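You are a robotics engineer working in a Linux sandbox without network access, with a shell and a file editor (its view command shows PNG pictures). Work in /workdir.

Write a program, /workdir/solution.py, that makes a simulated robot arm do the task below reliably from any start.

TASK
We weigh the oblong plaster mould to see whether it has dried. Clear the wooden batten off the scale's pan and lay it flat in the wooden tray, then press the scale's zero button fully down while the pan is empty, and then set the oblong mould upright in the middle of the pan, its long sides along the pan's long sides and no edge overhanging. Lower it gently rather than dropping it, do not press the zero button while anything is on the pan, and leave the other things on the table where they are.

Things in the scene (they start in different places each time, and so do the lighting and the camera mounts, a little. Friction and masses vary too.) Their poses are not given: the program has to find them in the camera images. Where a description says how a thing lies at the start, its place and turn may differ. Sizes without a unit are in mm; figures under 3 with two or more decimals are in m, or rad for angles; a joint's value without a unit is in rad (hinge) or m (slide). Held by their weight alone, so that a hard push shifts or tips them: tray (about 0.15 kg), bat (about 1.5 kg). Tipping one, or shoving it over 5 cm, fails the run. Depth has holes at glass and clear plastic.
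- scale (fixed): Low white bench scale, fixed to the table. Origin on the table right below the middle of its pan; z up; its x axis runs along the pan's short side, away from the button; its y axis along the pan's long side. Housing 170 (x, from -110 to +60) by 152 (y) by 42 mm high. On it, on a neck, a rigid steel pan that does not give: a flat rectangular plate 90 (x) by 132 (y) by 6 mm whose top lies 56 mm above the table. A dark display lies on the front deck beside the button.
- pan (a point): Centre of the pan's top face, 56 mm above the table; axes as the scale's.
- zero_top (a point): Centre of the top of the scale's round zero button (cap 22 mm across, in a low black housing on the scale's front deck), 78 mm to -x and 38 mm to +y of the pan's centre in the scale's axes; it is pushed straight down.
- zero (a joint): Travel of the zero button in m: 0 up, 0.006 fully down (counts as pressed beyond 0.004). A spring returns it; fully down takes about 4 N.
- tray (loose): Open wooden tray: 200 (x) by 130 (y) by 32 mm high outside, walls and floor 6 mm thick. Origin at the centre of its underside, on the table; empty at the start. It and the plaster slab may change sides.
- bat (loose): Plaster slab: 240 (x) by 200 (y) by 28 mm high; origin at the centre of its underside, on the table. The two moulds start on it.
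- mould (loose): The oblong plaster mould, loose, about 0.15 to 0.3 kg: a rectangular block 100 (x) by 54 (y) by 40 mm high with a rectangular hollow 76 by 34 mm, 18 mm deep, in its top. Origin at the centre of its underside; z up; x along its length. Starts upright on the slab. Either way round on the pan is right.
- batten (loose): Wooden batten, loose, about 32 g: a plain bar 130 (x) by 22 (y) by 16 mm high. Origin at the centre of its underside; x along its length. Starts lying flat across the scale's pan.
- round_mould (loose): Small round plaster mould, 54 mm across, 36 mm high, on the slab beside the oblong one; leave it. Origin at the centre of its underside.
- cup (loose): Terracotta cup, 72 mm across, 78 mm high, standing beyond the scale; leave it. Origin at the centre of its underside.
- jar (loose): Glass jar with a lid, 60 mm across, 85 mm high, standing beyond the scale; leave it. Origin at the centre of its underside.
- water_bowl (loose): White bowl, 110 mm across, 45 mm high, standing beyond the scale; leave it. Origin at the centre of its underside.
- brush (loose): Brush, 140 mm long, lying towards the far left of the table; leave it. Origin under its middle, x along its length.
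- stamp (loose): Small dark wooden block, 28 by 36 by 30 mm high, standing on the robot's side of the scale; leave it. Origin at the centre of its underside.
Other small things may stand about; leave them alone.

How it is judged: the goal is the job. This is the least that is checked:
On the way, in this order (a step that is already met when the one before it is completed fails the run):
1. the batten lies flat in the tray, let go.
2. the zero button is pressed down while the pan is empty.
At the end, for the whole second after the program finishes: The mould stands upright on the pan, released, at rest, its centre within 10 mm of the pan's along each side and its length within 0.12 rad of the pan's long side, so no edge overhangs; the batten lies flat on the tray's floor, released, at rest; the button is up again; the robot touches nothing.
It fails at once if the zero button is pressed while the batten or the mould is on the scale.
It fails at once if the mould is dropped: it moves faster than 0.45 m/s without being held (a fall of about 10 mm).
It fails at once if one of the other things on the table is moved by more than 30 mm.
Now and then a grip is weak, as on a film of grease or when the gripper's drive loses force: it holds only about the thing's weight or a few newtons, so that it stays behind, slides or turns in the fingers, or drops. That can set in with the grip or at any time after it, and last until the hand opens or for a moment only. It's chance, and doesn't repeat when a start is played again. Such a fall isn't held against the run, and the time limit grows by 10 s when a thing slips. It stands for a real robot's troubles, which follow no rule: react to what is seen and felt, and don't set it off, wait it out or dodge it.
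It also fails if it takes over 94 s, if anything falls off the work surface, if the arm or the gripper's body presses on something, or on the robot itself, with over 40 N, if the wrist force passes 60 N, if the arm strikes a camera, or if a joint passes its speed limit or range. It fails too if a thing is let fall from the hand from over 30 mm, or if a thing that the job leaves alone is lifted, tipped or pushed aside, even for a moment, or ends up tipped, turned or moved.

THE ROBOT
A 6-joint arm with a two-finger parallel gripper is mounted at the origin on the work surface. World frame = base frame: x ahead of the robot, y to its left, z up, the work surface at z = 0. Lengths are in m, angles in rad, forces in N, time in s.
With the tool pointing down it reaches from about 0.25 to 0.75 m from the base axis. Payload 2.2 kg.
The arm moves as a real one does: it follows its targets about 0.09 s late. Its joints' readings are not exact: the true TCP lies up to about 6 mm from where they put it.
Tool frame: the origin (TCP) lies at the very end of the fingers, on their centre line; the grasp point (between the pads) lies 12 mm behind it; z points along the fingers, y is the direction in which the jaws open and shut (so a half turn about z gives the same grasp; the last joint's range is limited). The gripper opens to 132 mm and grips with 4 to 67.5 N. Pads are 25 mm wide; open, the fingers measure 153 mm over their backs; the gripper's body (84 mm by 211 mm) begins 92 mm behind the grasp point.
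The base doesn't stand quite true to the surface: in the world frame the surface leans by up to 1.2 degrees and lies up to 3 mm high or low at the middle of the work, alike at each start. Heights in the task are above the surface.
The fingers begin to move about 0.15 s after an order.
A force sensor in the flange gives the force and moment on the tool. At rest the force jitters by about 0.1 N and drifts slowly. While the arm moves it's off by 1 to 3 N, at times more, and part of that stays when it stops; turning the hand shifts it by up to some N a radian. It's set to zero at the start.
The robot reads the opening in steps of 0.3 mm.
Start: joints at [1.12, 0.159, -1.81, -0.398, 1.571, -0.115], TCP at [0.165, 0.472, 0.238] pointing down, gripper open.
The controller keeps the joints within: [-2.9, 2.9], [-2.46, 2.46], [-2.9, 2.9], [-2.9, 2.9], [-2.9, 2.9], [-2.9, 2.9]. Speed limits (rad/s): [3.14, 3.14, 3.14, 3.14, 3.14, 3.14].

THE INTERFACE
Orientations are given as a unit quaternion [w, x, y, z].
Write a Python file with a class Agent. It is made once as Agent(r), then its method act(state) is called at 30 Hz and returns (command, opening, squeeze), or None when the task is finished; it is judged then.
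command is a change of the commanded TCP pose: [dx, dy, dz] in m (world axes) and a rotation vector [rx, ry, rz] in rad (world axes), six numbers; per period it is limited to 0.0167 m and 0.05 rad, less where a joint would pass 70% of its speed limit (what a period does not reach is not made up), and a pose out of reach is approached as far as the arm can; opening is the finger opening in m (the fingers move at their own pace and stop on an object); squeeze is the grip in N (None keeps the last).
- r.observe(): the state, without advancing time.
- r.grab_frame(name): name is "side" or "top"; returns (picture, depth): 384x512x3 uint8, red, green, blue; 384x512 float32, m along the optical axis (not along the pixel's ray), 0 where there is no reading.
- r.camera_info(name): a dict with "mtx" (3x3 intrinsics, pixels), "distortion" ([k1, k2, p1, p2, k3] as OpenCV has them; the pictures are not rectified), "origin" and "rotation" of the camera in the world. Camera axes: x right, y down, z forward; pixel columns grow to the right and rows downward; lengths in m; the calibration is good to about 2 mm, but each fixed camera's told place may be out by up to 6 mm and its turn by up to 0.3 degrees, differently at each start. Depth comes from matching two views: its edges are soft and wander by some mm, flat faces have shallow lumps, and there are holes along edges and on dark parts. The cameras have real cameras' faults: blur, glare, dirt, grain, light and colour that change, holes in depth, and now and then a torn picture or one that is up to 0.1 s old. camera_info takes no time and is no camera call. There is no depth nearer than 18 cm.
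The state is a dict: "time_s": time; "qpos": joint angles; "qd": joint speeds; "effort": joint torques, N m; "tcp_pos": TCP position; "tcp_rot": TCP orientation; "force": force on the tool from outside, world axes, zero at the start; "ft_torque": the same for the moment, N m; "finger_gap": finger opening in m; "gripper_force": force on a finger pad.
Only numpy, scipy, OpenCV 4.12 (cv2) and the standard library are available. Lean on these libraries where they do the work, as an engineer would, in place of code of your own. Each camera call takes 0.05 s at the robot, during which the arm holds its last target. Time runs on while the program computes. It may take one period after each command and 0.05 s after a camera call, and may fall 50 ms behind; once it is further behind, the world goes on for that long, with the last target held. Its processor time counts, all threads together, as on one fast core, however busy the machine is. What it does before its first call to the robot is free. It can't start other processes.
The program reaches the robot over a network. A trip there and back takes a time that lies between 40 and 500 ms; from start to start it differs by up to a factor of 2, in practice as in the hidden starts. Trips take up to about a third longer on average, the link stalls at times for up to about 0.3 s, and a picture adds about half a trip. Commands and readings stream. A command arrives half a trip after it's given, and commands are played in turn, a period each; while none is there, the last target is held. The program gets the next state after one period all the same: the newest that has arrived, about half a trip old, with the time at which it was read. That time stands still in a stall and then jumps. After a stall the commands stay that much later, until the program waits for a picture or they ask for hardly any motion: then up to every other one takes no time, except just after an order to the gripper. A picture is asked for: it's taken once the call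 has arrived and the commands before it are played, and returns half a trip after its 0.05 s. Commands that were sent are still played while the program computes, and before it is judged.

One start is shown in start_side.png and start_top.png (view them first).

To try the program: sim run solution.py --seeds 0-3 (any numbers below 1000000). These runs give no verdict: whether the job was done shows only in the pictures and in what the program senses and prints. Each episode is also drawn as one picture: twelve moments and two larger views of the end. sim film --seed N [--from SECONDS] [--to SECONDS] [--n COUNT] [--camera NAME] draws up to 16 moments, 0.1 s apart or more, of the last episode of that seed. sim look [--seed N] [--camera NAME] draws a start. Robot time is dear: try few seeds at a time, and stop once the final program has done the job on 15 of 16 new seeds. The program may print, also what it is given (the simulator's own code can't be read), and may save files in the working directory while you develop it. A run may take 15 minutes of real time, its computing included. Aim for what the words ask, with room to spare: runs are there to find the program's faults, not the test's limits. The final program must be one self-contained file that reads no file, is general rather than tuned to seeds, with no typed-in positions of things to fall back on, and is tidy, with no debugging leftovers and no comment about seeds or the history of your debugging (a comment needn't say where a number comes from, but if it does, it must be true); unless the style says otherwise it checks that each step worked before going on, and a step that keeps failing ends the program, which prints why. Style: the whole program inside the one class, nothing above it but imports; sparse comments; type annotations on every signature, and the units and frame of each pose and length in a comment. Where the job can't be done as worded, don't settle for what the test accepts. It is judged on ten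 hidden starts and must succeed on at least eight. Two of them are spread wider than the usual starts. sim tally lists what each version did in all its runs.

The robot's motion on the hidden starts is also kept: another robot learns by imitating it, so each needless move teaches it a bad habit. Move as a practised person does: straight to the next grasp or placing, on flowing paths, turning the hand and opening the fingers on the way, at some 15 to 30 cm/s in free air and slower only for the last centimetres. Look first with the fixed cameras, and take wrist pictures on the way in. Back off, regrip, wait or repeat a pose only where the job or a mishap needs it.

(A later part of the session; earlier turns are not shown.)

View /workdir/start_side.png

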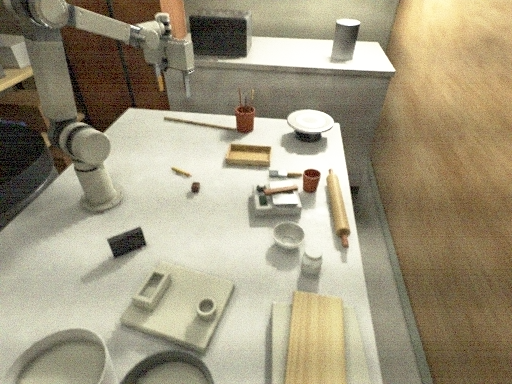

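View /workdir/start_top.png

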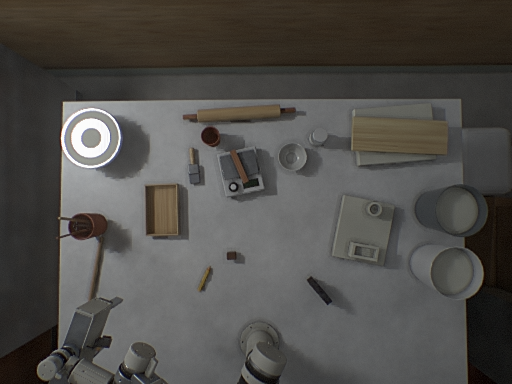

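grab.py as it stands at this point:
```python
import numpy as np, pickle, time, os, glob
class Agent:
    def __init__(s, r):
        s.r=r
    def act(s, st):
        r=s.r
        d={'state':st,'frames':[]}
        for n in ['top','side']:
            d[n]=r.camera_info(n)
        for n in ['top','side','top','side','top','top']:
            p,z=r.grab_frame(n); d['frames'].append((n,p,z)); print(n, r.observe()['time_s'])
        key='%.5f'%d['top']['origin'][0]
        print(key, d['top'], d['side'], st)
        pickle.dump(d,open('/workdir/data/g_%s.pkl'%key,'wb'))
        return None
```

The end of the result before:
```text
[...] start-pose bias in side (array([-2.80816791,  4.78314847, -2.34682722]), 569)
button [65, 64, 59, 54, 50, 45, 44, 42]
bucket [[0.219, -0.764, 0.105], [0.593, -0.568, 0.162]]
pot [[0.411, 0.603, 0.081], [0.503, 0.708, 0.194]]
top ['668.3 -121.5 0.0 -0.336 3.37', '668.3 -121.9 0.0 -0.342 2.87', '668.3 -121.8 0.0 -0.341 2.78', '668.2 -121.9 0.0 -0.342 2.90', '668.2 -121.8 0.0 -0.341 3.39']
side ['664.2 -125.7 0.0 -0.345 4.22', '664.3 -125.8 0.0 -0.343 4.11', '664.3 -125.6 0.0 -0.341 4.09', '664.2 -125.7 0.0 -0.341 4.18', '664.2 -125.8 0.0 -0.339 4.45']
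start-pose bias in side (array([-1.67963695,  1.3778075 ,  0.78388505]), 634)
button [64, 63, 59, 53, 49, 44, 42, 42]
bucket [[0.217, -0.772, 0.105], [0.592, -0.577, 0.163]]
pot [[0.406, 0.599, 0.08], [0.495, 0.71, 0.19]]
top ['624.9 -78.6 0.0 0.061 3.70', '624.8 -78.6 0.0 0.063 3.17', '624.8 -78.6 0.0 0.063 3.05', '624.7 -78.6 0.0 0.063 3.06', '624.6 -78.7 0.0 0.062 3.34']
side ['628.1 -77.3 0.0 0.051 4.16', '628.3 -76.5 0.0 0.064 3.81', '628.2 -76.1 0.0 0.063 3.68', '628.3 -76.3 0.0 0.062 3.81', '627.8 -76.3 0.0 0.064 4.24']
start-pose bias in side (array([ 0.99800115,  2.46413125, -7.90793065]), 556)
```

```bash
cd /workdir; cat > solution.py <<'E'
from collections.abc import Callable, Generator, Sequence
from types import SimpleNamespace
from typing import Any

import cv2
import numpy as np
from scipy import fft, ndimage
from scipy.optimize import least_squares
from scipy.spatial.transform import Rotation


class Agent:
    """Clears the batten into the tray, zeroes the scale and sets the mould on its pan.

    Units are m, rad, N and s. Unless noted, points and poses (4x4) are in the table frame: the
    world frame leaned so that z = 0 is the work surface, as the top camera sees it.
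    A hand pose is the TCP's, half turned about its x axis so that z points up the fingers.
    """

    # Boxes (x0, x1, y0, y1, z0, z1), m, in each thing's own frame.
    SHAPES = {
        "scale": np.array([(-.110, .060, -.076, .076, 0, .042), (-.045, .045, -.066, .066, .050, .056),
                           (-.093, -.063, .023, .053, .042, .054), (-.088, -.068, .028, .048, .054, .064)]),
        "tray": np.array([(-.100, .100, -.065, .065, 0, .006),
                          (-.100, .100, .059, .065, 0, .032), (-.100, .100, -.065, -.059, 0, .032),
                          (.094, .100, -.065, .065, 0, .032), (-.100, -.094, -.065, .065, 0, .032)]),
        "slab": np.array([(-.120, .120, -.100, .100, 0, .028)]),
        "batten": np.array([(-.065, .065, -.011, .011, 0, .016)]),
        "mould": np.array([(-.050, .050, -.027, .027, 0, .022),
                           (-.050, .050, .017, .027, 0, .040), (-.050, .050, -.027, -.017, 0, .040),
                           (.038, .050, -.027, .027, 0, .040), (-.050, -.038, -.027, .027, 0, .040)]),
    }
    SIZE = {"batten": (.130, .022, .016), "mould": (.100, .054, .040)}  # m, own frame
    GRIP_HEIGHT = {"batten": .005, "mould": .011}  # m, fingertips above the thing's underside
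    SQUEEZE = {"batten": 20.0, "mould": 35.0}  # N
    PAN_TOP, TRAY_FLOOR, SLAB_TOP = .056, .006, .028  # m above the table
    BUTTON = (-.078, .038, .064)  # m, top of the cap, scale frame
    BODY = np.array([-.026, .026, -.1055, .1055, .112, .215])  # m, gripper housing, hand frame
    FINGER = (.025, .0105)  # m, width and thickness
    FLIP = np.diag([1., -1., -1., 1.])  # tool frame <-> hand frame

    CELL, CORNER, GRID = .005, np.array([.10, -.72]), (160, 288)  # height map: m, m (table frame), cells
    DT = 1 / 30
    SPEED, ACCEL, TURN_RATE = .28, .8, 1.2  # m/s, m/s^2, rad/s
    CREEP = .015  # m/s, when feeling for a contact
    TRIES = 4

    Command = tuple[np.ndarray, float, float]
    Steps = Generator[Command, None, Any]

    class Failure(Exception):
        """The job cannot go on."""

    def __init__(self, r: Any) -> None:
        cv2.setNumThreads(1)
        self.robot = r
        self.cells = self.CORNER + self.CELL * np.moveaxis(np.indices(self.GRID), 0, -1)  # m, table frame
        self.templates = {name: self._make_templates(name) for name in self.SHAPES}
        self.cameras = {name: self._make_camera(name) for name in ("top", "side")}
        self.things: dict[str, np.ndarray] = {}  # poses, table frame
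        self.ground = np.zeros(self.GRID)  # m above the table, without the batten and the mould
        self.table = np.eye(4)  # pose of the table frame in the world
        self.bias = np.zeros(3)  # m, table frame: where the hand is seen minus where its joints put it
        self.target = np.eye(4)  # commanded hand pose, table frame, without the bias
        self.state: dict[str, Any] = {}
        self.opening, self.squeeze = .132, 20.0  # m, N
        self.program = self._run()

    def act(self, state: dict[str, Any]) -> Command | None:
        self.state = state
        try:
            return next(self.program, None)
        except self.Failure as why:
            print(f"Giving up: {why}")
            return None

    # ---- The job ----

    def _run(self) -> Steps:
        self._survey()
        yield from self._clear_batten()
        yield from self._press_zero()
        yield from self._weigh_mould()
        print("Done: batten in the tray, scale zeroed, mould on the pan.")

    def _clear_batten(self) -> Steps:
        for _ in range(self.TRIES):
            if (yield from self._pick("batten")) and (yield from self._lay_batten()):
                yield from self._travel(self._above_button(), lift=.030, drop=.008, opening=0.0)
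                if self._confirm("batten", self._look("top")) and self._batten_in_tray():
                    return
            print("The batten did not get to the tray's floor; looking for it.")
            yield from self._recover("batten")
            if self._batten_in_tray():
                yield from self._travel(self._above_button(), drop=.008, opening=0.0)
                return
        raise self.Failure("the batten could not be laid flat in the tray")

    def _lay_batten(self) -> Steps:
        """Carries the held batten to the tray and lets go; False if it is lost on the way."""
        spot = self.things["tray"] @ self._pose((0, 0, self.TRAY_FLOOR))
        held = np.linalg.inv(self._hand()) @ self.things["batten"]  # pose, hand frame
        hand = self._nearest_turn(spot @ np.linalg.inv(held))
        if not (yield from self._travel(self._raised(hand, .006), lift=.012, drop=.030, load="batten",
                                        end_speed=self.CREEP)):
            return False
        return (yield from self._set_down("batten", hand, held))

    def _batten_in_tray(self) -> bool:
        pose = np.linalg.inv(self.things["tray"]) @ self.things["batten"]  # tray frame
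        corners = self._corners(self.SHAPES["batten"], pose)
        return bool(np.all(np.abs(corners[:, :2]) < (.098, .063)) and corners[:, 2].max() < .030
                    and pose[2, 2] > .97)

    def _above_button(self) -> np.ndarray:
        """Hand pose over the button, already turned half way to the mould."""
        point = (self.things["scale"] @ self._pose(self.BUTTON))[:3, 3] + (0, 0, .007)
        yaw = (self._yaw(self._hand()) + self._yaw(self._nearest_turn(self.things["mould"]))) / 2
        return self._nearest_turn(self._pose(point, yaw))

    def _press_zero(self) -> Steps:
        for _ in range(self.TRIES):
            rest = self.state["force"][2]
            if (yield from self._creep(self.BUTTON[2] - .006, 1.5, rest, .020)):
                touched = self._hand()[2, 3]
                stopped = yield from self._creep(self.BUTTON[2] - .016, 7.5, rest, .008)
                bottom = self._hand()[2, 3]
                # The cap gives softly for some mm and then meets its stop; anything else is hard at once.
                if stopped and touched - bottom > .003 and bottom < self.BUTTON[2] - .002:
                    yield from self._hold(3)
                    return
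            print("The button did not go down as it should; aiming again.")
            yield from self._travel(self._raised(self._above_button(), .005))
            yield from self._hold(8)
            self._calibrate(self._look("side")[0])
            yield from self._travel(self._above_button())
        raise self.Failure("the zero button could not be pressed down")

    def _weigh_mould(self) -> Steps:
        for _ in range(self.TRIES):
            placed = (yield from self._pick("mould")) and (yield from self._place_mould())
            if placed:
                yield from self._travel(self._raised(self._hand(), .085))
                yield from self._hold(2)
            if not (placed and self._confirm("mould", self._look("top", "side"))):
                print("The mould is not where it should be; looking for it.")
                yield from self._recover("mould")
            if self._mould_on_pan():
                return
        raise self.Failure("the mould could not be set in the middle of the pan")

    def _place_mould(self) -> Steps:
        """Carries the held mould to the pan and lets go; False if it is lost on the way."""
        spot = self.things["scale"] @ self._pose((0, 0, self.PAN_TOP), np.pi / 2)
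        held = np.linalg.inv(self._hand()) @ self.things["mould"]  # pose, hand frame
        hand = self._nearest_turn(spot @ np.linalg.inv(held))
        if not (yield from self._travel(self._raised(hand, .018), lift=.020, drop=.005, load="mould")):
            return False
        yield from self._hold(4)
        spot = self._nearest_turn(spot @ np.linalg.inv(held)) @ held
        held = self._look_in_hand(held)
        hand = spot @ np.linalg.inv(held)
        if not (yield from self._follow([self._raised(hand, .004)[:3, 3]], hand, end_speed=self.CREEP,
                                        load="mould", speed=.05)):
            return False
        return (yield from self._set_down("mould", hand, held))

    def _mould_on_pan(self) -> bool:
        pose = np.linalg.inv(self.things["scale"]) @ self.things["mould"]  # scale frame
        return bool(np.abs(pose[:2, 3]).max() < .0065 and abs(pose[2, 3] - self.PAN_TOP) < .008
                    and abs(pose[0, 0]) < .09 and pose[2, 2] > .97)

    # ---- Picking up and putting down ----

    def _pick(self, name: str) -> Steps:
        """Goes to the thing and closes on it; False if the fingers do not find it."""
        hand, opening, width = self._choose_grasp(name)
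        self.squeeze = self.SQUEEZE[name]
        yield from self._travel(hand, lift=.010, drop=self.SIZE[name][2] + .008, opening=opening)
        yield from self._hold(2)
        self.opening = 0.0
        yield from self._hold(5)
        self._calibrate(self._look("side")[0])
        yield from self._wait(lambda: self.state["gripper_force"] > .8 * self.squeeze
                              or self.state["finger_gap"] < .004, .7)
        if abs(self.state["finger_gap"] - width) > .004:
            return False
        # Closing centres the thing between the pads and squares it to them.
        hand = self._hand()
        held = np.linalg.inv(hand) @ self.things[name]
        held[:3, :3] = self._pose((0, 0, 0), np.pi / 2 * np.round(self._yaw(held) / (np.pi / 2)))[:3, :3]
        held[1, 3] = 0
        self.things[name] = hand @ held
        return True

    def _choose_grasp(self, name: str) -> tuple[np.ndarray, float, float]:
        """The best grasp that has room: hand pose (table frame), finger opening and grasped width (m)."""
        length, width, _ = self.SIZE[name]
        heights = self._obstacles(name)
        points = np.dstack([self.cells, heights])[heights > .012]
        options = [(shift, 0.0, width) for shift in (0, .012, -.012, .025, -.025)]
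        if length < .11:
            options.append((0, np.pi / 2, length))
        grasps = []
        for shift, turn, span in options:
            hand = self._nearest_turn(self.things[name] @ self._pose((shift, 0, self.GRIP_HEIGHT[name]), turn))
            x, y, z = ((points - hand[:3, 3]) @ hand[:3, :3]).T
            x, y = np.abs(x), np.abs(y)
            body = np.sum((x < .05) & (y < self.BODY[3] + .012) & (z > self.BODY[4] - .015))
            for room in (.021, .015, .009):  # m between each pad and the thing
                opening = min(span + 2 * room, .132)
                fingers = np.sum((x < self.FINGER[0] / 2 + .004) & (z > .002) & (y > span / 2 + .003)
                                 & (y < opening / 2 + self.FINGER[1] + .005))
                cost = body + fingers + 100 * (abs(shift) + .021 - room) + turn
                grasps.append((cost, body + fingers, hand, opening, span))
        _, blocked, hand, opening, span = min(grasps, key=lambda grasp: grasp[0])
        if blocked > 12 or not .22 < np.hypot(*hand[:2, 3]) < .79:
            raise self.Failure(f"the {name} lies where the hand cannot get at it")
        return hand, opening, span

    def _set_down(self, name: str, hand: np.ndarray, held: np.ndarray) -> Steps:
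        """Feels down to about `hand` (table frame) and opens; `held` is the thing's pose in the hand frame."""
        rest = self.state["force"][2]
        yield from self._creep(hand[2, 3] - .007, 5.0, rest, self.CREEP)
        if not self._holding(name):
            return False
        gap = self.state["finger_gap"]
        self.things[name] = self._hand() @ held
        self.opening = min(gap + .034, .132)
        yield self._step(self._raised(self.target, self._reported()[2, 3] - self.target[2, 3]))
        if not (yield from self._wait(lambda: self.state["finger_gap"] > gap + .008, 2.0)):
            raise self.Failure("the fingers do not open")
        return True

    def _holding(self, name: str) -> bool:
        return self.state["finger_gap"] > self.SIZE[name][1] - .008

    def _recover(self, name: str) -> Steps:
        """Lets go, makes room for the cameras and finds the thing wherever it has come to lie."""
        if self.state["finger_gap"] > .010 and self.opening < .010:
            self.opening = min(self.state["finger_gap"] + .030, .132)
            yield from self._hold(12)
        x, y, z = self._hand()[:3, 3]
        reach, bearing, yaw = np.hypot(x, y), np.arctan2(y, x), self._yaw(self._hand())
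        aside = bearing - np.copysign(.7, bearing)
        for radius, angle, height in ((reach, bearing, max(z, .16)), (max(reach - .2, .3), bearing, .22),
                                      (.3, aside, .22)):
            spot = self._pose((radius * np.cos(angle), radius * np.sin(angle), height), yaw)
            yield from self._travel(self._nearest_turn(spot), lift=.03)
            yield from self._hold(5)
            if self._find(name, self._look("top", "top", "side")):
                return
        raise self.Failure(f"the {name} cannot be found")

    # ---- Motion ----

    def _reported(self) -> np.ndarray:
        """Hand pose by the joints' readings, table frame."""
        tool = self._rigid(self.state["tcp_pos"], self.state["tcp_rot"])
        return np.linalg.inv(self.table) @ tool @ self.FLIP

    def _hand(self) -> np.ndarray:
        """Hand pose corrected to agree with the cameras, table frame."""
        return self._pose(self.bias) @ self._reported()

    def _nearest_turn(self, hand: np.ndarray) -> np.ndarray:
        """`hand` or its half turn, whichever needs less turning within the last joint's range."""
        now = self._hand()
        twist = self._wrap(self._yaw(now) - np.arctan2(now[1, 3], now[0, 3]))
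        swing = np.arctan2(hand[1, 3], hand[0, 3]) - np.arctan2(now[1, 3], now[0, 3])

        def cost(pose: np.ndarray) -> float:
            turn = self._wrap(self._yaw(pose) - self._yaw(now))
            wrist = abs(twist + turn - swing)
            return abs(turn) + .3 * wrist + 10 * (wrist > 2.6)

        return min(hand, hand @ self._pose((0, 0, 0), np.pi), key=cost)

    def _step(self, target: np.ndarray) -> Command:
        """The command that moves the commanded pose to `target` (table frame, without the bias)."""
        shift = target[:3, 3] - self.target[:3, 3]
        turn = Rotation.from_matrix(target[:3, :3] @ self.target[:3, :3].T).as_rotvec()
        self.target = target
        return np.r_[self.table[:3, :3] @ shift, self.table[:3, :3] @ turn], self.opening, self.squeeze

    def _hold(self, periods: int) -> Steps:
        for _ in range(periods):
            yield self._step(self.target)

    def _wait(self, done: Callable[[], bool], timeout: float) -> Steps:
        deadline = self.state["time_s"] + timeout
        while not done() and self.state["time_s"] < deadline:
            yield self._step(self.target)
        return done()

    def _creep(self, lowest: float, force: float, rest: float, speed: float) -> Steps:
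        """Sinks until the upward force is `force` above `rest` (True) or the hand is at height `lowest`."""
        lead = .0045  # m the command may run ahead of the readings, which bounds the force if the link stalls
        for _ in range(150):
            if self.state["force"][2] - rest > force:
                return True
            if self._hand()[2, 3] < lowest:
                break
            ahead = self._reported()[2, 3] - self.target[2, 3]
            yield self._step(self._raised(self.target, -np.clip(lead - ahead, 0, speed * self.DT)))
        return False

    def _travel(self, goal: np.ndarray, lift: float = 0.0, drop: float = 0.0, opening: float | None = None,
                load: str | None = None, end_speed: float = 0.0) -> Steps:
        """Arcs over the scene to the hand pose `goal`, the first `lift` and last `drop` m along the fingers."""
        start, end = self.target[:3, 3] + self.bias, goal[:3, 3]
        run = end[:2] - start[:2]
        distance = np.linalg.norm(run)
        if distance < .02:
            return (yield from self._follow([end], goal, opening=opening, load=load, end_speed=end_speed))
        out, into = start + lift * self.target[:3, 2], end + drop * goal[:3, 2]
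        along = np.clip((self.cells - start[:2]) @ run / distance ** 2, 0, 1)
        offset = np.linalg.norm(self.cells - start[:2] - along[..., None] * run, axis=-1)
        heights = self._obstacles(load)
        clear = max(heights[offset < .08].max() + (.045 if load else .030),
                    heights[offset < .13].max() + .025 - self.BODY[4])
        ease = min(.035, distance / 2)
        first = np.r_[out[:2], max(clear, out[2] + ease)]
        second = np.r_[into[:2], max(clear, into[2] + ease)]
        bend = (second - first) * min(.5, .10 / distance)
        t = np.linspace(0, 1, 40)[:, None]
        leave = (1 - t) ** 2 * out + 2 * t * (1 - t) * first + t ** 2 * (first + bend)
        arrive = (1 - t) ** 2 * (second - bend) + 2 * t * (1 - t) * second + t ** 2 * into
        if start[2] > clear + .05:
            leave, lift = leave[:0], 0.0
        return (yield from self._follow([*leave, *arrive, end], goal, lift, drop, opening, load, end_speed))

    def _follow(self, points: Sequence[np.ndarray], goal: np.ndarray, lift: float = 0.0, drop: float = 0.0,
                opening: float | None = None, load: str | None = None, end_speed: float = 0.0,
                speed: float = SPEED) -> Steps:
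        """Runs through `points` (table frame), turning to `goal`; brakes and gives False if `load` is lost."""
        start = self.target
        path = np.vstack([start[:3, 3], np.array(points) - self.bias])
        knots = np.r_[0, np.cumsum(np.linalg.norm(np.diff(path, axis=0), axis=1) + 1e-7)]
        s, ds = np.linspace(0, knots[-1], 300, retstep=True)  # m along the path
        path = np.stack([np.interp(s, knots, axis) for axis in path.T], axis=1)
        turn = Rotation.from_matrix(goal[:3, :3] @ start[:3, :3].T).as_rotvec()
        share = np.clip((s - lift) / max(s[-1] - lift - drop, 1e-7), 0, 1)
        share = share ** 2 * (3 - 2 * share)

        curvature = np.linalg.norm(ndimage.gaussian_filter1d(
            np.gradient(np.gradient(path, ds, axis=0), ds, axis=0), 3, axis=0), axis=1)
        limit = np.minimum(speed, np.sqrt(1.3 * self.ACCEL / (curvature + 1e-6)))
        limit = np.minimum(limit, self.TURN_RATE / (np.linalg.norm(turn) * np.gradient(share, ds) + 1e-6))
        # Leaving and arriving gently keeps the lagging joints on the line.
        limit = np.minimum(limit, np.minimum(.04 + 4 * s, max(end_speed, .025) + 4 * (s[-1] - s)))
        limit[[0, -1]] = 0, end_speed
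        v = np.sqrt(np.min(limit ** 2 + 2 * self.ACCEL * np.abs(s - s[:, None]), axis=1))
        times = np.r_[0, np.cumsum(2 * ds / (v[1:] + v[:-1]))]

        clock, pace = 0.0, 1.0
        while clock < times[-1] and pace > 0:
            if pace < 1 or (load and not self._holding(load)):
                pace -= .125
            clock += pace * self.DT
            if opening is not None and np.interp(clock, times, s) >= min(lift + .01, s[-1]):
                self.opening = opening
            target = self._pose([np.interp(clock, times, axis) for axis in path.T])
            target[:3, :3] = Rotation.from_rotvec(turn * np.interp(clock, times, share)).as_matrix() @ start[:3, :3]
            yield self._step(target)
        return pace == 1

    # ---- Seeing ----

    def _make_camera(self, name: str) -> SimpleNamespace:
        """`world` and `pose`: the camera in the world and table frames; `rays`: camera frame, unit depth."""
        info = self.robot.camera_info(name)
        pixels = np.indices((384, 512), dtype=np.float32)[::-1].reshape(2, -1).T
        rays = cv2.undistortPoints(pixels[:, None].copy(), info["mtx"], info["distortion"]).reshape(384, 512, 2)
        world = self._rigid(info["origin"], info["rotation"])
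        return SimpleNamespace(mtx=info["mtx"], distortion=info["distortion"], world=world, pose=world,
                               rays=np.dstack([rays, np.ones((384, 512), np.float32)]))

    def _look(self, *names: str) -> list[SimpleNamespace]:
        """One view per camera named; a camera named twice is averaged."""
        views = []
        for name in dict.fromkeys(names):
            frames = np.array([self.robot.grab_frame(name)[1] for _ in range(names.count(name))])
            depth = frames.sum(axis=0) / np.maximum((frames > 0).sum(axis=0), 1).astype(np.float32)
            views.append(SimpleNamespace(camera=self.cameras[name], depth=depth))
        self.state = self.robot.observe()
        return views

    def _cloud(self, view: SimpleNamespace, frame: np.ndarray | None = None) -> np.ndarray:
        """The view's points, m, in the table frame or in the frame whose pose is given."""
        pose = view.camera.pose if frame is None else np.linalg.inv(frame) @ view.camera.pose
        valid = view.depth > 0
        return (view.camera.rays[valid] * view.depth[valid, None]) @ pose[:3, :3].T + pose[:3, 3]

    def _level(self, view: SimpleNamespace) -> np.ndarray:
        """Fits the work surface, refers the camera to it and returns the surface's pose in the world."""
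        view.camera.pose = view.camera.world
        points = self._cloud(view)[::3]
        points = points[np.all(np.abs(points - (.48, 0, 0)) < (.33, .55, .03), axis=1)]
        design, flat = np.c_[points[:, :2], np.ones(len(points))], np.ones(len(points), bool)
        for tolerance in (.012, .008, .006, .006, .006):
            plane = np.linalg.lstsq(design[flat], points[flat, 2], rcond=None)[0]
            flat = np.abs(design @ plane - points[:, 2]) < tolerance
        table = self._pose((0, 0, plane[2]))
        table[:3, :3] = Rotation.align_vectors([(-plane[0], -plane[1], 1)], [(0, 0, 1)])[0].as_matrix()
        view.camera.pose = np.linalg.inv(table) @ view.camera.world
        return table

    def _survey(self) -> None:
        """Finds the table and the things, and brings the side camera into line with the top one."""
        for _ in range(self.TRIES):
            top, side = self._look("top", "top", "side", "side")
            self.table = self._level(top)
            self._level(side)
            heights = self._height_map([top])
            self.things = {}
            for name, base, parent, radius in (("scale", 0, None, 0), ("slab", 0, None, 0), ("tray", 0, None, 0),
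                                               ("batten", self.PAN_TOP, "scale", .06),
                                               ("mould", self.SLAB_TOP, "slab", .13)):
                if parent:
                    region = self._within(self.things[parent], radius)
                else:
                    region = np.abs(np.linalg.norm(self.cells, axis=-1) - .55) < .27
                    for other in self.things.values():
                        region &= ~self._within(other, .13)
                self.things[name] = self._search(name, heights, base, region)
            missing = [name for name in self.SHAPES if not self._confirm(name, [top], (0, 1, 5))]
            if not missing and self._register(side):
                break
        else:
            raise self.Failure(f"the cameras do not show the {', '.join(missing) or 'scale from the side'}")
        hidden = np.isnan(heights) | ndimage.binary_dilation(self._relief(["batten", "mould"]) > 0, iterations=2)
        self.ground = ndimage.median_filter(np.where(hidden, self._relief(["scale", "tray", "slab"]), heights), 3)
        self.target = self._reported()

    def _register(self, side: SimpleNamespace) -> bool:
        """Shifts and turns the side camera's pose until it puts the scale and the slab where the top one does."""
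        told = side.camera.pose
        scale, slab = self.things["scale"][:3, 3], self.things["slab"][:3, 3]
        for _ in range(2):
            seen, support = self._fit("scale", [side], self.things["scale"], (0, 1))
            side.camera.pose = self._pose(scale - seen[:3, 3]) @ side.camera.pose
        seen = self._fit("slab", [side], self.things["slab"], (0, 1))[0][:3, 3]
        turn = np.cross(seen - scale, slab - scale)[2] / np.sum((slab - scale) ** 2)
        side.camera.pose = self._pose(scale, np.clip(turn, -.01, .01)) @ self._pose(-scale) @ side.camera.pose
        # Until the hand has been seen, the truth is taken to lie between the two cameras.
        beside = told @ np.linalg.inv(side.camera.pose) @ np.r_[scale, 1]
        self.bias = .6 * (scale - beside[:3])
        return support > .7

    def _calibrate(self, side: SimpleNamespace) -> None:
        """Updates the bias from where the side camera sees the gripper's housing; the arm must be still."""
        hand = self._hand()
        centre, half = (self.BODY[1::2] + self.BODY[::2]) / 2, (self.BODY[1::2] - self.BODY[::2]) / 2
        points = self._cloud(side, hand) - centre
        # The flange, the bracket and the fingers crowd the housing's middle and underside.
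        points = points[np.all(np.abs(points) < half + .022, axis=1) & (np.abs(points[:, 1]) > .04)
                        & (points[:, 2] > -.03)]
        if len(points) < 150:
            return

        def distances(shift: np.ndarray) -> np.ndarray:
            q = np.abs(points - shift) - half
            return np.r_[np.linalg.norm(np.maximum(q, 0), axis=1) + np.minimum(q.max(axis=1), 0), shift]

        shift = least_squares(distances, np.zeros(3), loss="cauchy", f_scale=.003, x_scale=.01, ftol=1e-4).x
        if np.linalg.norm(shift) < .02:
            self.bias = self.bias + hand[:3, :3] @ shift

    def _look_in_hand(self, held: np.ndarray) -> np.ndarray:
        """Measures how the mould sits in the fingers; `held` and the result are poses in the hand frame."""
        views = self._look("side", "side")
        self._calibrate(views[0])
        hand = self._hand()
        free = (0, 2, 4) if abs(held[0, 0]) > .5 else (1, 2, 3)
        pose, support = self._fit("mould", views, hand @ held, free)
        if abs(pose[:3, 2] @ hand[:3, 0]) < .12:
            pose, support = self._fit("mould", views, hand @ held, free[:2])
        return np.linalg.inv(hand) @ pose if support > .6 else held

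    def _confirm(self, name: str, views: list[SimpleNamespace], free: tuple[int, ...] = (0, 1, 2, 4, 5)) -> bool:
        """Checks that the thing is about where it is believed to be, and refines its pose."""
        pose, support = self._fit(name, views, self.things[name], free)
        if support > .7:
            self.things[name] = pose
        return support > .7

    def _find(self, name: str, views: list[SimpleNamespace]) -> bool:
        """Finds a lost thing as what has newly risen out of the height map."""
        self._confirm("tray", views, (0, 1, 5))
        heights = self._height_map(views)
        below = ndimage.grey_dilation(self._obstacles(name), 3)
        rise = np.nan_to_num(heights - below)
        risen = ndimage.binary_opening((rise > .007) & (heights < .135), np.ones((2, 2)))
        labels, count = ndimage.label(ndimage.binary_closing(risen, iterations=2))
        if not count:
            return False
        blob = risen & (labels == 1 + np.argmax(ndimage.sum(rise * risen, labels, range(1, count + 1))))
        points = np.c_[self.cells[blob], heights[blob]]
        if len(points) < 20:
            return False
        middle = points.mean(axis=0)
        axis = np.linalg.svd(points - middle, full_matrices=False)[2][0]
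        lying = self._pose(np.r_[middle[:2], np.percentile(points[:, 2], 50)], np.arctan2(axis[1], axis[0]))
        lying[:3, :3] = lying[:3, :3] @ Rotation.from_euler("y", -np.arcsin(axis[2])).as_matrix()
        _, width, height = self.SIZE[name]
        fits = []
        for quarter in range(4 if name == "mould" else 2):
            roll = np.eye(4)
            roll[:3, :3] = Rotation.from_euler("x", quarter * np.pi / 2).as_matrix()
            pose = (self._raised(lying, .003 - (width if quarter % 2 else height) / 2) @ roll
                    @ self._pose((0, 0, -height / 2)))
            for free in ((0, 1, 2, 5), (0, 1, 2, 4, 5) if name == "batten" else range(6)):
                pose, support = self._fit(name, views, pose, tuple(free))
            fits.append((support, pose))
        support, pose = max(fits, key=lambda fit: fit[0])
        if support < .7:
            return False
        if pose[2, 2] < .8:
            raise self.Failure(f"the {name} has fallen over")
        self.things[name] = pose
        return True

    def _height_map(self, views: list[SimpleNamespace]) -> np.ndarray:
        """Heights above the table, m, without the arm; nan where unseen. Later views fill the holes."""
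        tcp = self._hand()[:3, 3]
        heights = np.full(self.GRID, np.nan)
        for view in views:
            points = self._cloud(view)
            along = np.clip(points[:, :2] @ tcp[:2] / (tcp[:2] @ tcp[:2]), 0, 1)
            arm = (points[:, 2] > tcp[2] - .02) & (np.linalg.norm(points[:, :2] - along[:, None] * tcp[:2], axis=1) < .2)
            index = np.round((points[:, :2] - self.CORNER) / self.CELL).astype(int)
            keep = np.all((index >= 0) & (index < self.GRID), axis=1) & ~arm
            cell = np.ravel_multi_index(index[keep].T, self.GRID)
            count = np.bincount(cell, minlength=heights.size).reshape(self.GRID)
            total = np.bincount(cell, points[keep, 2], heights.size).reshape(self.GRID)
            np.divide(total, count, out=heights, where=np.isnan(heights) & (count > 0))
        return heights

    def _relief(self, names: Sequence[str]) -> np.ndarray:
        """The height map, m above the table, that these things alone would give."""
        eye = np.array([.5, 0, 100.])  # m, table frame: high enough for parallel rays
        heights = np.zeros(self.GRID)
        for name in names:
            near = self._within(self.things[name], .17)
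            rays = (np.c_[self.cells[near], np.zeros(near.sum())] - eye).T / eye[2]
            tops = eye[2] - self._cast(eye, rays, self.SHAPES[name], self.things[name])
            heights[near] = np.maximum(heights[near], tops)
        return heights

    def _obstacles(self, ignored: str | None) -> np.ndarray:
        """Heights above the table, m, of everything but the thing being handled."""
        return np.maximum(self.ground, self._relief([name for name in self.SIZE if name != ignored]))

    def _within(self, pose: np.ndarray, radius: float) -> np.ndarray:
        """The height map's cells within `radius` m of the pose (table frame)."""
        return np.hypot(self.cells[..., 0] - pose[0, 3], self.cells[..., 1] - pose[1, 3]) < radius

    def _make_templates(self, name: str) -> list[tuple[float, np.ndarray]]:
        """For each yaw, the spectra that turn a height map into its weighted squared misfit to the thing."""
        boxes = self.SHAPES[name]
        half = 36  # cells
        fine = (np.arange(3 * (2 * half + 1)) - 1 - 3 * half) * self.CELL / 3
        gx, gy = np.meshgrid(fine, fine, indexing="ij")
        templates = []
        for yaw in np.radians(np.arange(0, 360 if name == "scale" else 180, 7.5)):
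            x, y = gx * np.cos(yaw) + gy * np.sin(yaw), gy * np.cos(yaw) - gx * np.sin(yaw)
            shape = np.max([b[5] * ((x > b[0]) & (x < b[1]) & (y > b[2]) & (y < b[3])) for b in boxes], axis=0)
            shape = cv2.resize(shape / boxes[:, 5].max(), (2 * half + 1,) * 2, interpolation=cv2.INTER_AREA)
            shape = cv2.GaussianBlur(shape, (0, 0), .7)
            weight = ndimage.binary_dilation(shape > .1, iterations=3).astype(float)
            kernels = np.zeros((3, *self.GRID), np.float32)
            kernels[:, :2 * half + 1, :2 * half + 1] = weight, -2 * weight * shape, weight * shape ** 2
            kernels = np.roll(kernels / kernels[2].sum(), (-half, -half), axis=(1, 2))
            templates.append((yaw, fft.rfft2(kernels).conj()))
        return templates

    def _search(self, name: str, heights: np.ndarray, base: float, region: np.ndarray) -> np.ndarray:
        """Rough pose (table frame) of a thing that stands `base` m above the table, within `region`."""
        top = self.SHAPES[name][:, 5].max()
        seen = ~np.isnan(heights)
        level = np.clip(np.nan_to_num(heights) - base, 0, top + .03) / top
        spectra = fft.rfft2(np.array([np.where(seen, level ** 2, .1), level * seen, seen], np.float32))
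        misfit = np.array([fft.irfft2((spectra * kernels).sum(axis=0))[region] for _, kernels in self.templates[name]])
        turn, cell = np.unravel_index(misfit.argmin(), misfit.shape)
        return self._pose((*self.cells[region][cell], base), self.templates[name][turn][0])

    def _fit(self, name: str, views: list[SimpleNamespace], start: np.ndarray,
             free: tuple[int, ...]) -> tuple[np.ndarray, float]:
        """Refines a pose (table frame) by matching rendered to measured depth.

        `free` picks from the thing's own (x, y, z, roll, pitch, yaw). Also returns the support: the share
        of the misfit of the scene without the thing that the thing explains.
        """
        boxes = self.SHAPES[name]
        lever = np.abs(boxes).max()  # m, makes turns comparable to shifts
        middle = self._pose((0, 0, boxes[:, 5].max() / 2))
        patches = [self._patch(name, view, start) for view in views]

        def moved(p: np.ndarray) -> np.ndarray:
            change = np.zeros(6)
            change[list(free)] = p
            motion = self._pose(change[:3])
            motion[:3, :3] = Rotation.from_rotvec(change[3:] / lever).as_matrix()
            return start @ middle @ motion @ np.linalg.inv(middle)

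        def errors(pose: np.ndarray | None) -> np.ndarray:
            parts = []
            for patch in patches:
                depth = patch.behind
                if pose is not None:
                    depth = np.minimum(depth, self._cast(patch.eye, patch.rays, boxes, pose))
                depth = cv2.resize(depth.reshape(2 * len(patch.depth), -1), patch.depth.shape[::-1],
                                   interpolation=cv2.INTER_AREA)
                parts.append((cv2.GaussianBlur(depth, (0, 0), 1.0) - patch.depth)[patch.used])
            return np.concatenate(parts).astype(float)

        def slopes(p: np.ndarray) -> np.ndarray:
            return np.stack([errors(moved(p + d)) - errors(moved(p - d)) for d in .001 * np.eye(len(p))], 1) / .002

        without = errors(None)
        if len(without) < 60:
            return start, 0.0
        result = least_squares(lambda p: errors(moved(p)), np.zeros(len(free)), slopes, loss="soft_l1",
                               f_scale=.004, x_scale=.005, max_nfev=10, ftol=2e-3)
        shows = np.abs(result.fun - without) > .008
        if shows.sum() < 40:
            return start, 0.0
        left, whole = (np.sum(np.minimum(np.abs(e[shows]), .03) ** 2) for e in (result.fun, without))
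        return moved(result.x), 1 - left / whole

    def _patch(self, name: str, view: SimpleNamespace, pose: np.ndarray) -> SimpleNamespace:
        """The pixels around a thing at `pose` (table frame), with the depth, m, of the rest of the scene."""
        camera = view.camera
        corners = self._corners(self.SHAPES[name], np.linalg.inv(camera.pose) @ pose)  # m, camera frame
        pixels = cv2.projectPoints(corners, np.zeros(3), np.zeros(3), camera.mtx, camera.distortion)[0][:, 0]
        low = np.clip(pixels.min(axis=0).astype(int) - 6, 0, (508, 380))
        high = np.maximum(pixels.max(axis=0).astype(int) + 8, low + 4)
        window = np.s_[low[1]:high[1], low[0]:high[0]]
        depth, eye = view.depth[window], camera.pose[:3, 3]
        rays = camera.pose[:3, :3] @ cv2.resize(camera.rays[window], None, fx=2, fy=2).reshape(-1, 3).T
        rays = rays.astype(np.float32)

        behind = (-eye[2] / rays[2]).astype(np.float32)
        inner, (width, thick) = self.state["finger_gap"] / 2, self.FINGER
        fingers = np.array([(-width / 2, width / 2, y, y + thick, 0, self.BODY[4]) for y in (inner, -inner - thick)])
        others = [(self.SHAPES[other], at) for other, at in self.things.items() if other != name]
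        for boxes, at in [*others, (fingers, self._hand())]:
            behind = np.minimum(behind, self._cast(eye, rays, boxes, at))

        outline = np.zeros(depth.shape, np.uint8)
        cv2.fillConvexPoly(outline, cv2.convexHull(np.round(pixels - low).astype(np.int32)), 1)
        covered = ndimage.binary_dilation((depth > 0) & (depth < corners[:, 2].min() - .045), iterations=2)
        used = ndimage.binary_dilation(outline, iterations=4) & (depth > 0) & ~covered
        return SimpleNamespace(eye=eye, rays=rays, depth=depth, behind=behind, used=used)

    # ---- Geometry ----

    @staticmethod
    def _cast(eye: np.ndarray, rays: np.ndarray, boxes: np.ndarray, pose: np.ndarray) -> np.ndarray:
        """How far along each ray (3xN, from `eye`, table frame) the boxes at `pose` are hit; inf for a miss."""
        origin = ((eye - pose[:3, 3]) @ pose[:3, :3]).astype(np.float32)
        inverse = 1 / (pose[:3, :3].T.astype(np.float32) @ rays.astype(np.float32) + 1e-12)
        hits = np.full(rays.shape[1], np.inf, np.float32)
        for box in boxes.astype(np.float32):
            a, b = (box[::2] - origin)[:, None] * inverse, (box[1::2] - origin)[:, None] * inverse
            enter, leave = np.minimum(a, b).max(axis=0), np.maximum(a, b).min(axis=0)
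            np.minimum(hits, enter, out=hits, where=enter < leave)
        return hits

    @staticmethod
    def _corners(boxes: np.ndarray, pose: np.ndarray) -> np.ndarray:
        """The boxes' corners, m, in the frame that `pose` is given in."""
        corners = np.array([(x, y, z) for b in boxes for x in b[:2] for y in b[2:4] for z in b[4:]])
        return corners @ pose[:3, :3].T + pose[:3, 3]

    @staticmethod
    def _pose(point: Sequence[float], yaw: float = 0.0) -> np.ndarray:
        """An upright pose at `point` (m, any frame)."""
        pose = np.eye(4)
        pose[:2, :2] = (np.cos(yaw), -np.sin(yaw)), (np.sin(yaw), np.cos(yaw))
        pose[:3, 3] = point
        return pose

    @classmethod
    def _rigid(cls, point: np.ndarray, quaternion: np.ndarray) -> np.ndarray:
        """The pose at `point` (m, any frame) turned by a quaternion [w, x, y, z]."""
        pose = cls._pose(point)
        pose[:3, :3] = Rotation.from_quat(quaternion, scalar_first=True).as_matrix()
        return pose

    @classmethod
    def _raised(cls, pose: np.ndarray, height: float) -> np.ndarray:
        """`pose` (table frame) moved up by `height` m."""
        return cls._pose((0, 0, height)) @ pose

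    @staticmethod
    def _yaw(pose: np.ndarray) -> float:
        return float(np.arctan2(pose[1, 0], pose[0, 0]))

    @staticmethod
    def _wrap(angle: float) -> float:
        return (angle + np.pi) % (2 * np.pi) - np.pi
E
cat > mk.py <<'E'
# builds dev.py = solution + logging wrapper
import sys
src=open('solution.py').read().replace('class Agent:','class Base:')
open('dev.py','w').write(src+open('hook.py').read().replace('TRUTH=0','TRUTH=%s'%(sys.argv[1] if len(sys.argv)>1 else 0)).replace("SABO=''","SABO='%s'"%(sys.argv[2] if len(sys.argv)>2 else '')))
E
cat > hook.py <<'E'

import pickle, time
TRUTH=0
SABO=''
def P(T): return '(%.1f %.1f %.1f y%.3f t%.2f)'%(*(T[:3,3]*1000),np.arctan2(T[1,0],T[0,0]),np.arccos(min(1,T[2,2])))
class Rec:
    def __init__(s,r): s.r=r; s.frames=[]; s.info={}
    def observe(s): return s.r.observe()
    def camera_info(s,n): s.info[n]=s.r.camera_info(n); return s.info[n]
    def grab_frame(s,n):
        f=s.r.grab_frame(n); s.frames.append((n,f[0],f[1],s.r.observe())); return f
class Agent(Base):
    def __init__(s,r):
        s.log=[]; s.looks=[]; s.tag=''; super().__init__(Rec(r))
    def t(s): return '%.1f'%s.state['time_s']
    def act(s,st):
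        c=super().act(st)
        if c is None: pickle.dump(dict(log=s.log,frames=s.robot.frames,info=s.robot.info,looks=s.looks,table=s.table,ground=s.ground,cams={k:v.pose for k,v in s.cameras.items()}),open('/workdir/data/r_%.5f.pkl'%s.robot.info['top']['origin'][0],'wb')); print('key %.5f'%s.robot.info['top']['origin'][0])
        else: s.log.append((s.tag,st,c,s.target.copy(),s.bias.copy()))
        return c
    def _look(s,*n):
        k=len(s.robot.frames); v=super()._look(*n); s.looks.append((n,k,dict(s.things),s.bias.copy(),s.state)); return v
    def _survey(s):
        super()._survey(); print(*[k+P(v) for k,v in s.things.items()],'bias0',(s.bias*1000).round(1),'sup',s.sup)
    def _fit(s,*a):
        r=super()._fit(*a); s.sup=(getattr(s,'sup',[])+[float(round(r[1],2))])[-8:]; return r
    def _calibrate(s,v):
        super()._calibrate(v); print(s.t(),'bias',(s.bias*1000).round(1))
    def _choose_grasp(s,n):
        r=super()._choose_grasp(n); print(s.t(),'grasp',n,P(np.linalg.inv(s.things[n])@r[0]),r[1:]); return r
    def _creep(s,*a):
        s.tag='creep'; r=yield from super()._creep(*a); s.tag=''; print(s.t(),'creep',r,'z %.1f'%(s._hand()[2,3]*1000),'lowest %.1f'%(a[0]*1000)); return r
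    def _look_in_hand(s,h):
        r=super()._look_in_hand(h); print(s.t(),'inhand',P(h),P(r),s.sup[-2:]); return r
    def _batten_in_tray(s):
        r=super()._batten_in_tray(); print(s.t(),'batten in tray',r,P(np.linalg.inv(s.things['tray'])@s.things['batten']),s.sup[-1]); return r
    def _mould_on_pan(s):
        r=super()._mould_on_pan(); print(s.t(),'mould on pan',r,P(np.linalg.inv(s.things['scale'])@s.things['mould']),s.sup[-1]); return r
    def _find(s,n,v):
        try: r=super()._find(n,v)
        finally: print(s.t(),'find',n,P(s.things[n]),s.sup)
        return r
    def _run(s):
        yield from super()._run()
        if TRUTH:
            h=s._hand(); yield from s._travel(s._pose((.33,h[1,3]*.5,.2),s._yaw(h)),lift=.01); yield from s._hold(6)
            v=s._look('top','top','top')
            for n in('scale','mould','scale','mould','tray','batten'): s._confirm(n,v,(0,1,5))
            print('TRUTH mould',P(np.linalg.inv(s.things['scale'])@s.things['mould']),'batten',P(np.linalg.inv(s.things['tray'])@s.things['batten']))
E
python3 mk.py 1; sim run dev.py --seeds 0-1
```

```text
seed 0: ran (24.28 s, 0.29 s of it while the program computed)
  peaks (forces smoothed over 0.04 s; joint_speed as a share of its limit): {'wrist_N': 18.65, 'joint_speed': 0.48}
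  printed:
    scale(668.3 -122.2 0.0 y-0.345 t0.00) slab(457.0 -406.9 0.0 y2.970 t0.00) tray(458.9 325.2 0.0 y2.898 t0.00) batten(660.8 -115.2 56.0 y2.947 t0.00) mould(432.0 -372.2 28.0 y2.177 t0.00) bias0 [2.6 1.9 0. ] sup [0.97, 0.96, 0.92, 0.98, 0.97, 0.93, 0.93, 0.92]
    0.4 grasp batten (0.0 0.0 5.0 y3.142 t0.00) (0.064, 0.022)
    4.7 bias [2.  6.2 2.1]
    8.3 creep True z 12.9 lowest 7.3
    11.3 batten in tray True (-7.4 3.1 7.4 y-0.033 t0.01) 0.96
    11.7 creep True z 66.2 lowest 58.0
    12.3 creep True z 60.3 lowest 48.0
    12.4 grasp mould (0.0 0.0 11.0 y3.142 t0.00) (0.096, 0.054)
    15.1 bias [1.2 4.8 3. ]
    17.8 bias [1.  7.2 2.9]
    17.8 inhand (-1.1 0.0 -13.3 y-3.142 t0.00) (0.6 0.0 -13.1 y-3.142 t0.00) [0.92, 0.9]
    18.7 creep True z 69.9 lowest 62.1
    20.2 mould on pan True (1.7 1.6 55.4 y1.555 t0.07) 0.92
    Done: batten in the tray, scale zeroed, mould on the pan.
    TRUTH mould (3.5 1.0 55.5 y1.587 t0.07) batten (-7.5 3.1 7.4 y-0.002 t0.01)
    key 0.51616
seed 1: ran (22.35 s, 0.29 s of it while the program computed)
  peaks (forces smoothed over 0.04 s; joint_speed as a share of its limit): {'wrist_N': 23.58, 'joint_speed': 0.52}
  printed:
    scale(604.3 115.3 0.0 y0.334 t0.00) slab(601.1 -241.6 0.0 y0.448 t0.00) tray(532.9 377.5 0.0 y0.005 t0.00) batten(600.4 112.1 56.0 y0.893 t0.00) mould(569.2 -244.1 28.0 y2.256 t0.00) bias0 [-4.3  8.6  0. ] sup [0.97, 0.94, 0.93, 0.95, 0.99, 0.88, 0.93, 0.91]
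    0.4 grasp batten (-0.0 0.0 5.0 y0.000 t0.00) (0.064, 0.022)
    4.0 bias [-6.4 12.8 -0.9]
    6.9 creep True z 9.8 lowest 4.2
    9.2 batten in tray True (2.5 -2.1 5.1 y-0.015 t0.05) 0.94
    9.7 creep True z 63.7 lowest 58.0
    10.3 creep True z 57.8 lowest 48.0
    10.4 grasp mould (0.0 0.0 11.0 y3.142 t0.00) (0.096, 0.054)
    13.3 bias [-2.  14.3  0.1]
    16.0 bias [-6.9 11.8  0.7]
    16.0 inhand (-2.0 -0.0 -13.1 y-3.142 t0.00) (-2.6 -0.0 -11.5 y-3.142 t0.00) [0.94, 0.94]
    16.9 creep True z 67.9 lowest 60.5
    18.5 mould on pan True (2.5 -0.8 56.4 y1.541 t0.01) 0.94
    Done: batten in the tray, scale zeroed, mould on the pan.
    TRUTH mould (1.5 -1.5 56.4 y1.570 t0.01) batten (1.8 -2.0 5.0 y-0.020 t0.05)
    key 0.49877
seed 0 drawn, picture: /workdir/pics/film_8_0.png
seed 1 drawn, picture: /workdir/pics/film_8_1.png
2 run
```

View /workdir/pics/film_8_0.png

```bash
cd /workdir; cat > plot.py <<'E'
import pickle,sys,numpy as np,cv2
from scipy.spatial.transform import Rotation as Ro
d=pickle.load(open('data/r_%s.pkl'%sys.argv[1],'rb')); L=d['log']
t=np.array([l[1]['time_s'] for l in L]); p=np.array([l[1]['tcp_pos'] for l in L]); k=np.r_[True,np.diff(t)>0]
L=[l for l,q in zip(L,k) if q]; t=t[k]; p=p[k]
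v=np.r_[0,np.linalg.norm(np.diff(p,axis=0),axis=1)/np.diff(t)]
F=np.array([l[1]['force'] for l in L]); q=np.array([l[1]['qpos'] for l in L])
rows=[('speed',[v],0,.4),('z',[p[:,2]],0,.25),('xy',[p[:,0],p[:,1]],-.5,.75),('F',list(F.T),-20,30),('gap/grip',[np.array([l[1]['finger_gap']*1000 for l in L]),np.array([l[1]['gripper_force'] for l in L])],0,135),('yaw,j6',[q[:,0]-q[:,5],q[:,5]],-3.5,3.5)]
W=1800;im=np.full((170*len(rows),W,3),255,np.uint8)
for s in range(int(t[-1])+1): x=int(s/t[-1]*(W-1)); cv2.line(im,(x,0),(x,2000),(225,225,225)); cv2.putText(im,str(s),(x,12),0,.4,(0,0,0))
for i,(n,ys,a,b) in enumerate(rows):
    cv2.putText(im,'%s %s..%s'%(n,a,b),(5,170*i+30),0,.5,(0,0,0)); cv2.line(im,(0,170*i+169),(W,170*i+169),(0,0,0))
    for y,c in zip(ys,[(200,0,0),(0,150,0),(0,0,220)]): cv2.polylines(im,[np.c_[t/t[-1]*(W-1),170*i+169-(y-a)/(b-a)*169].astype(np.int32)],False,c,1,cv2.LINE_AA)
cv2.imwrite('pics/plot.png',im)
E
python3 plot.py 0.51616
```

View /workdir/pics/plot.png

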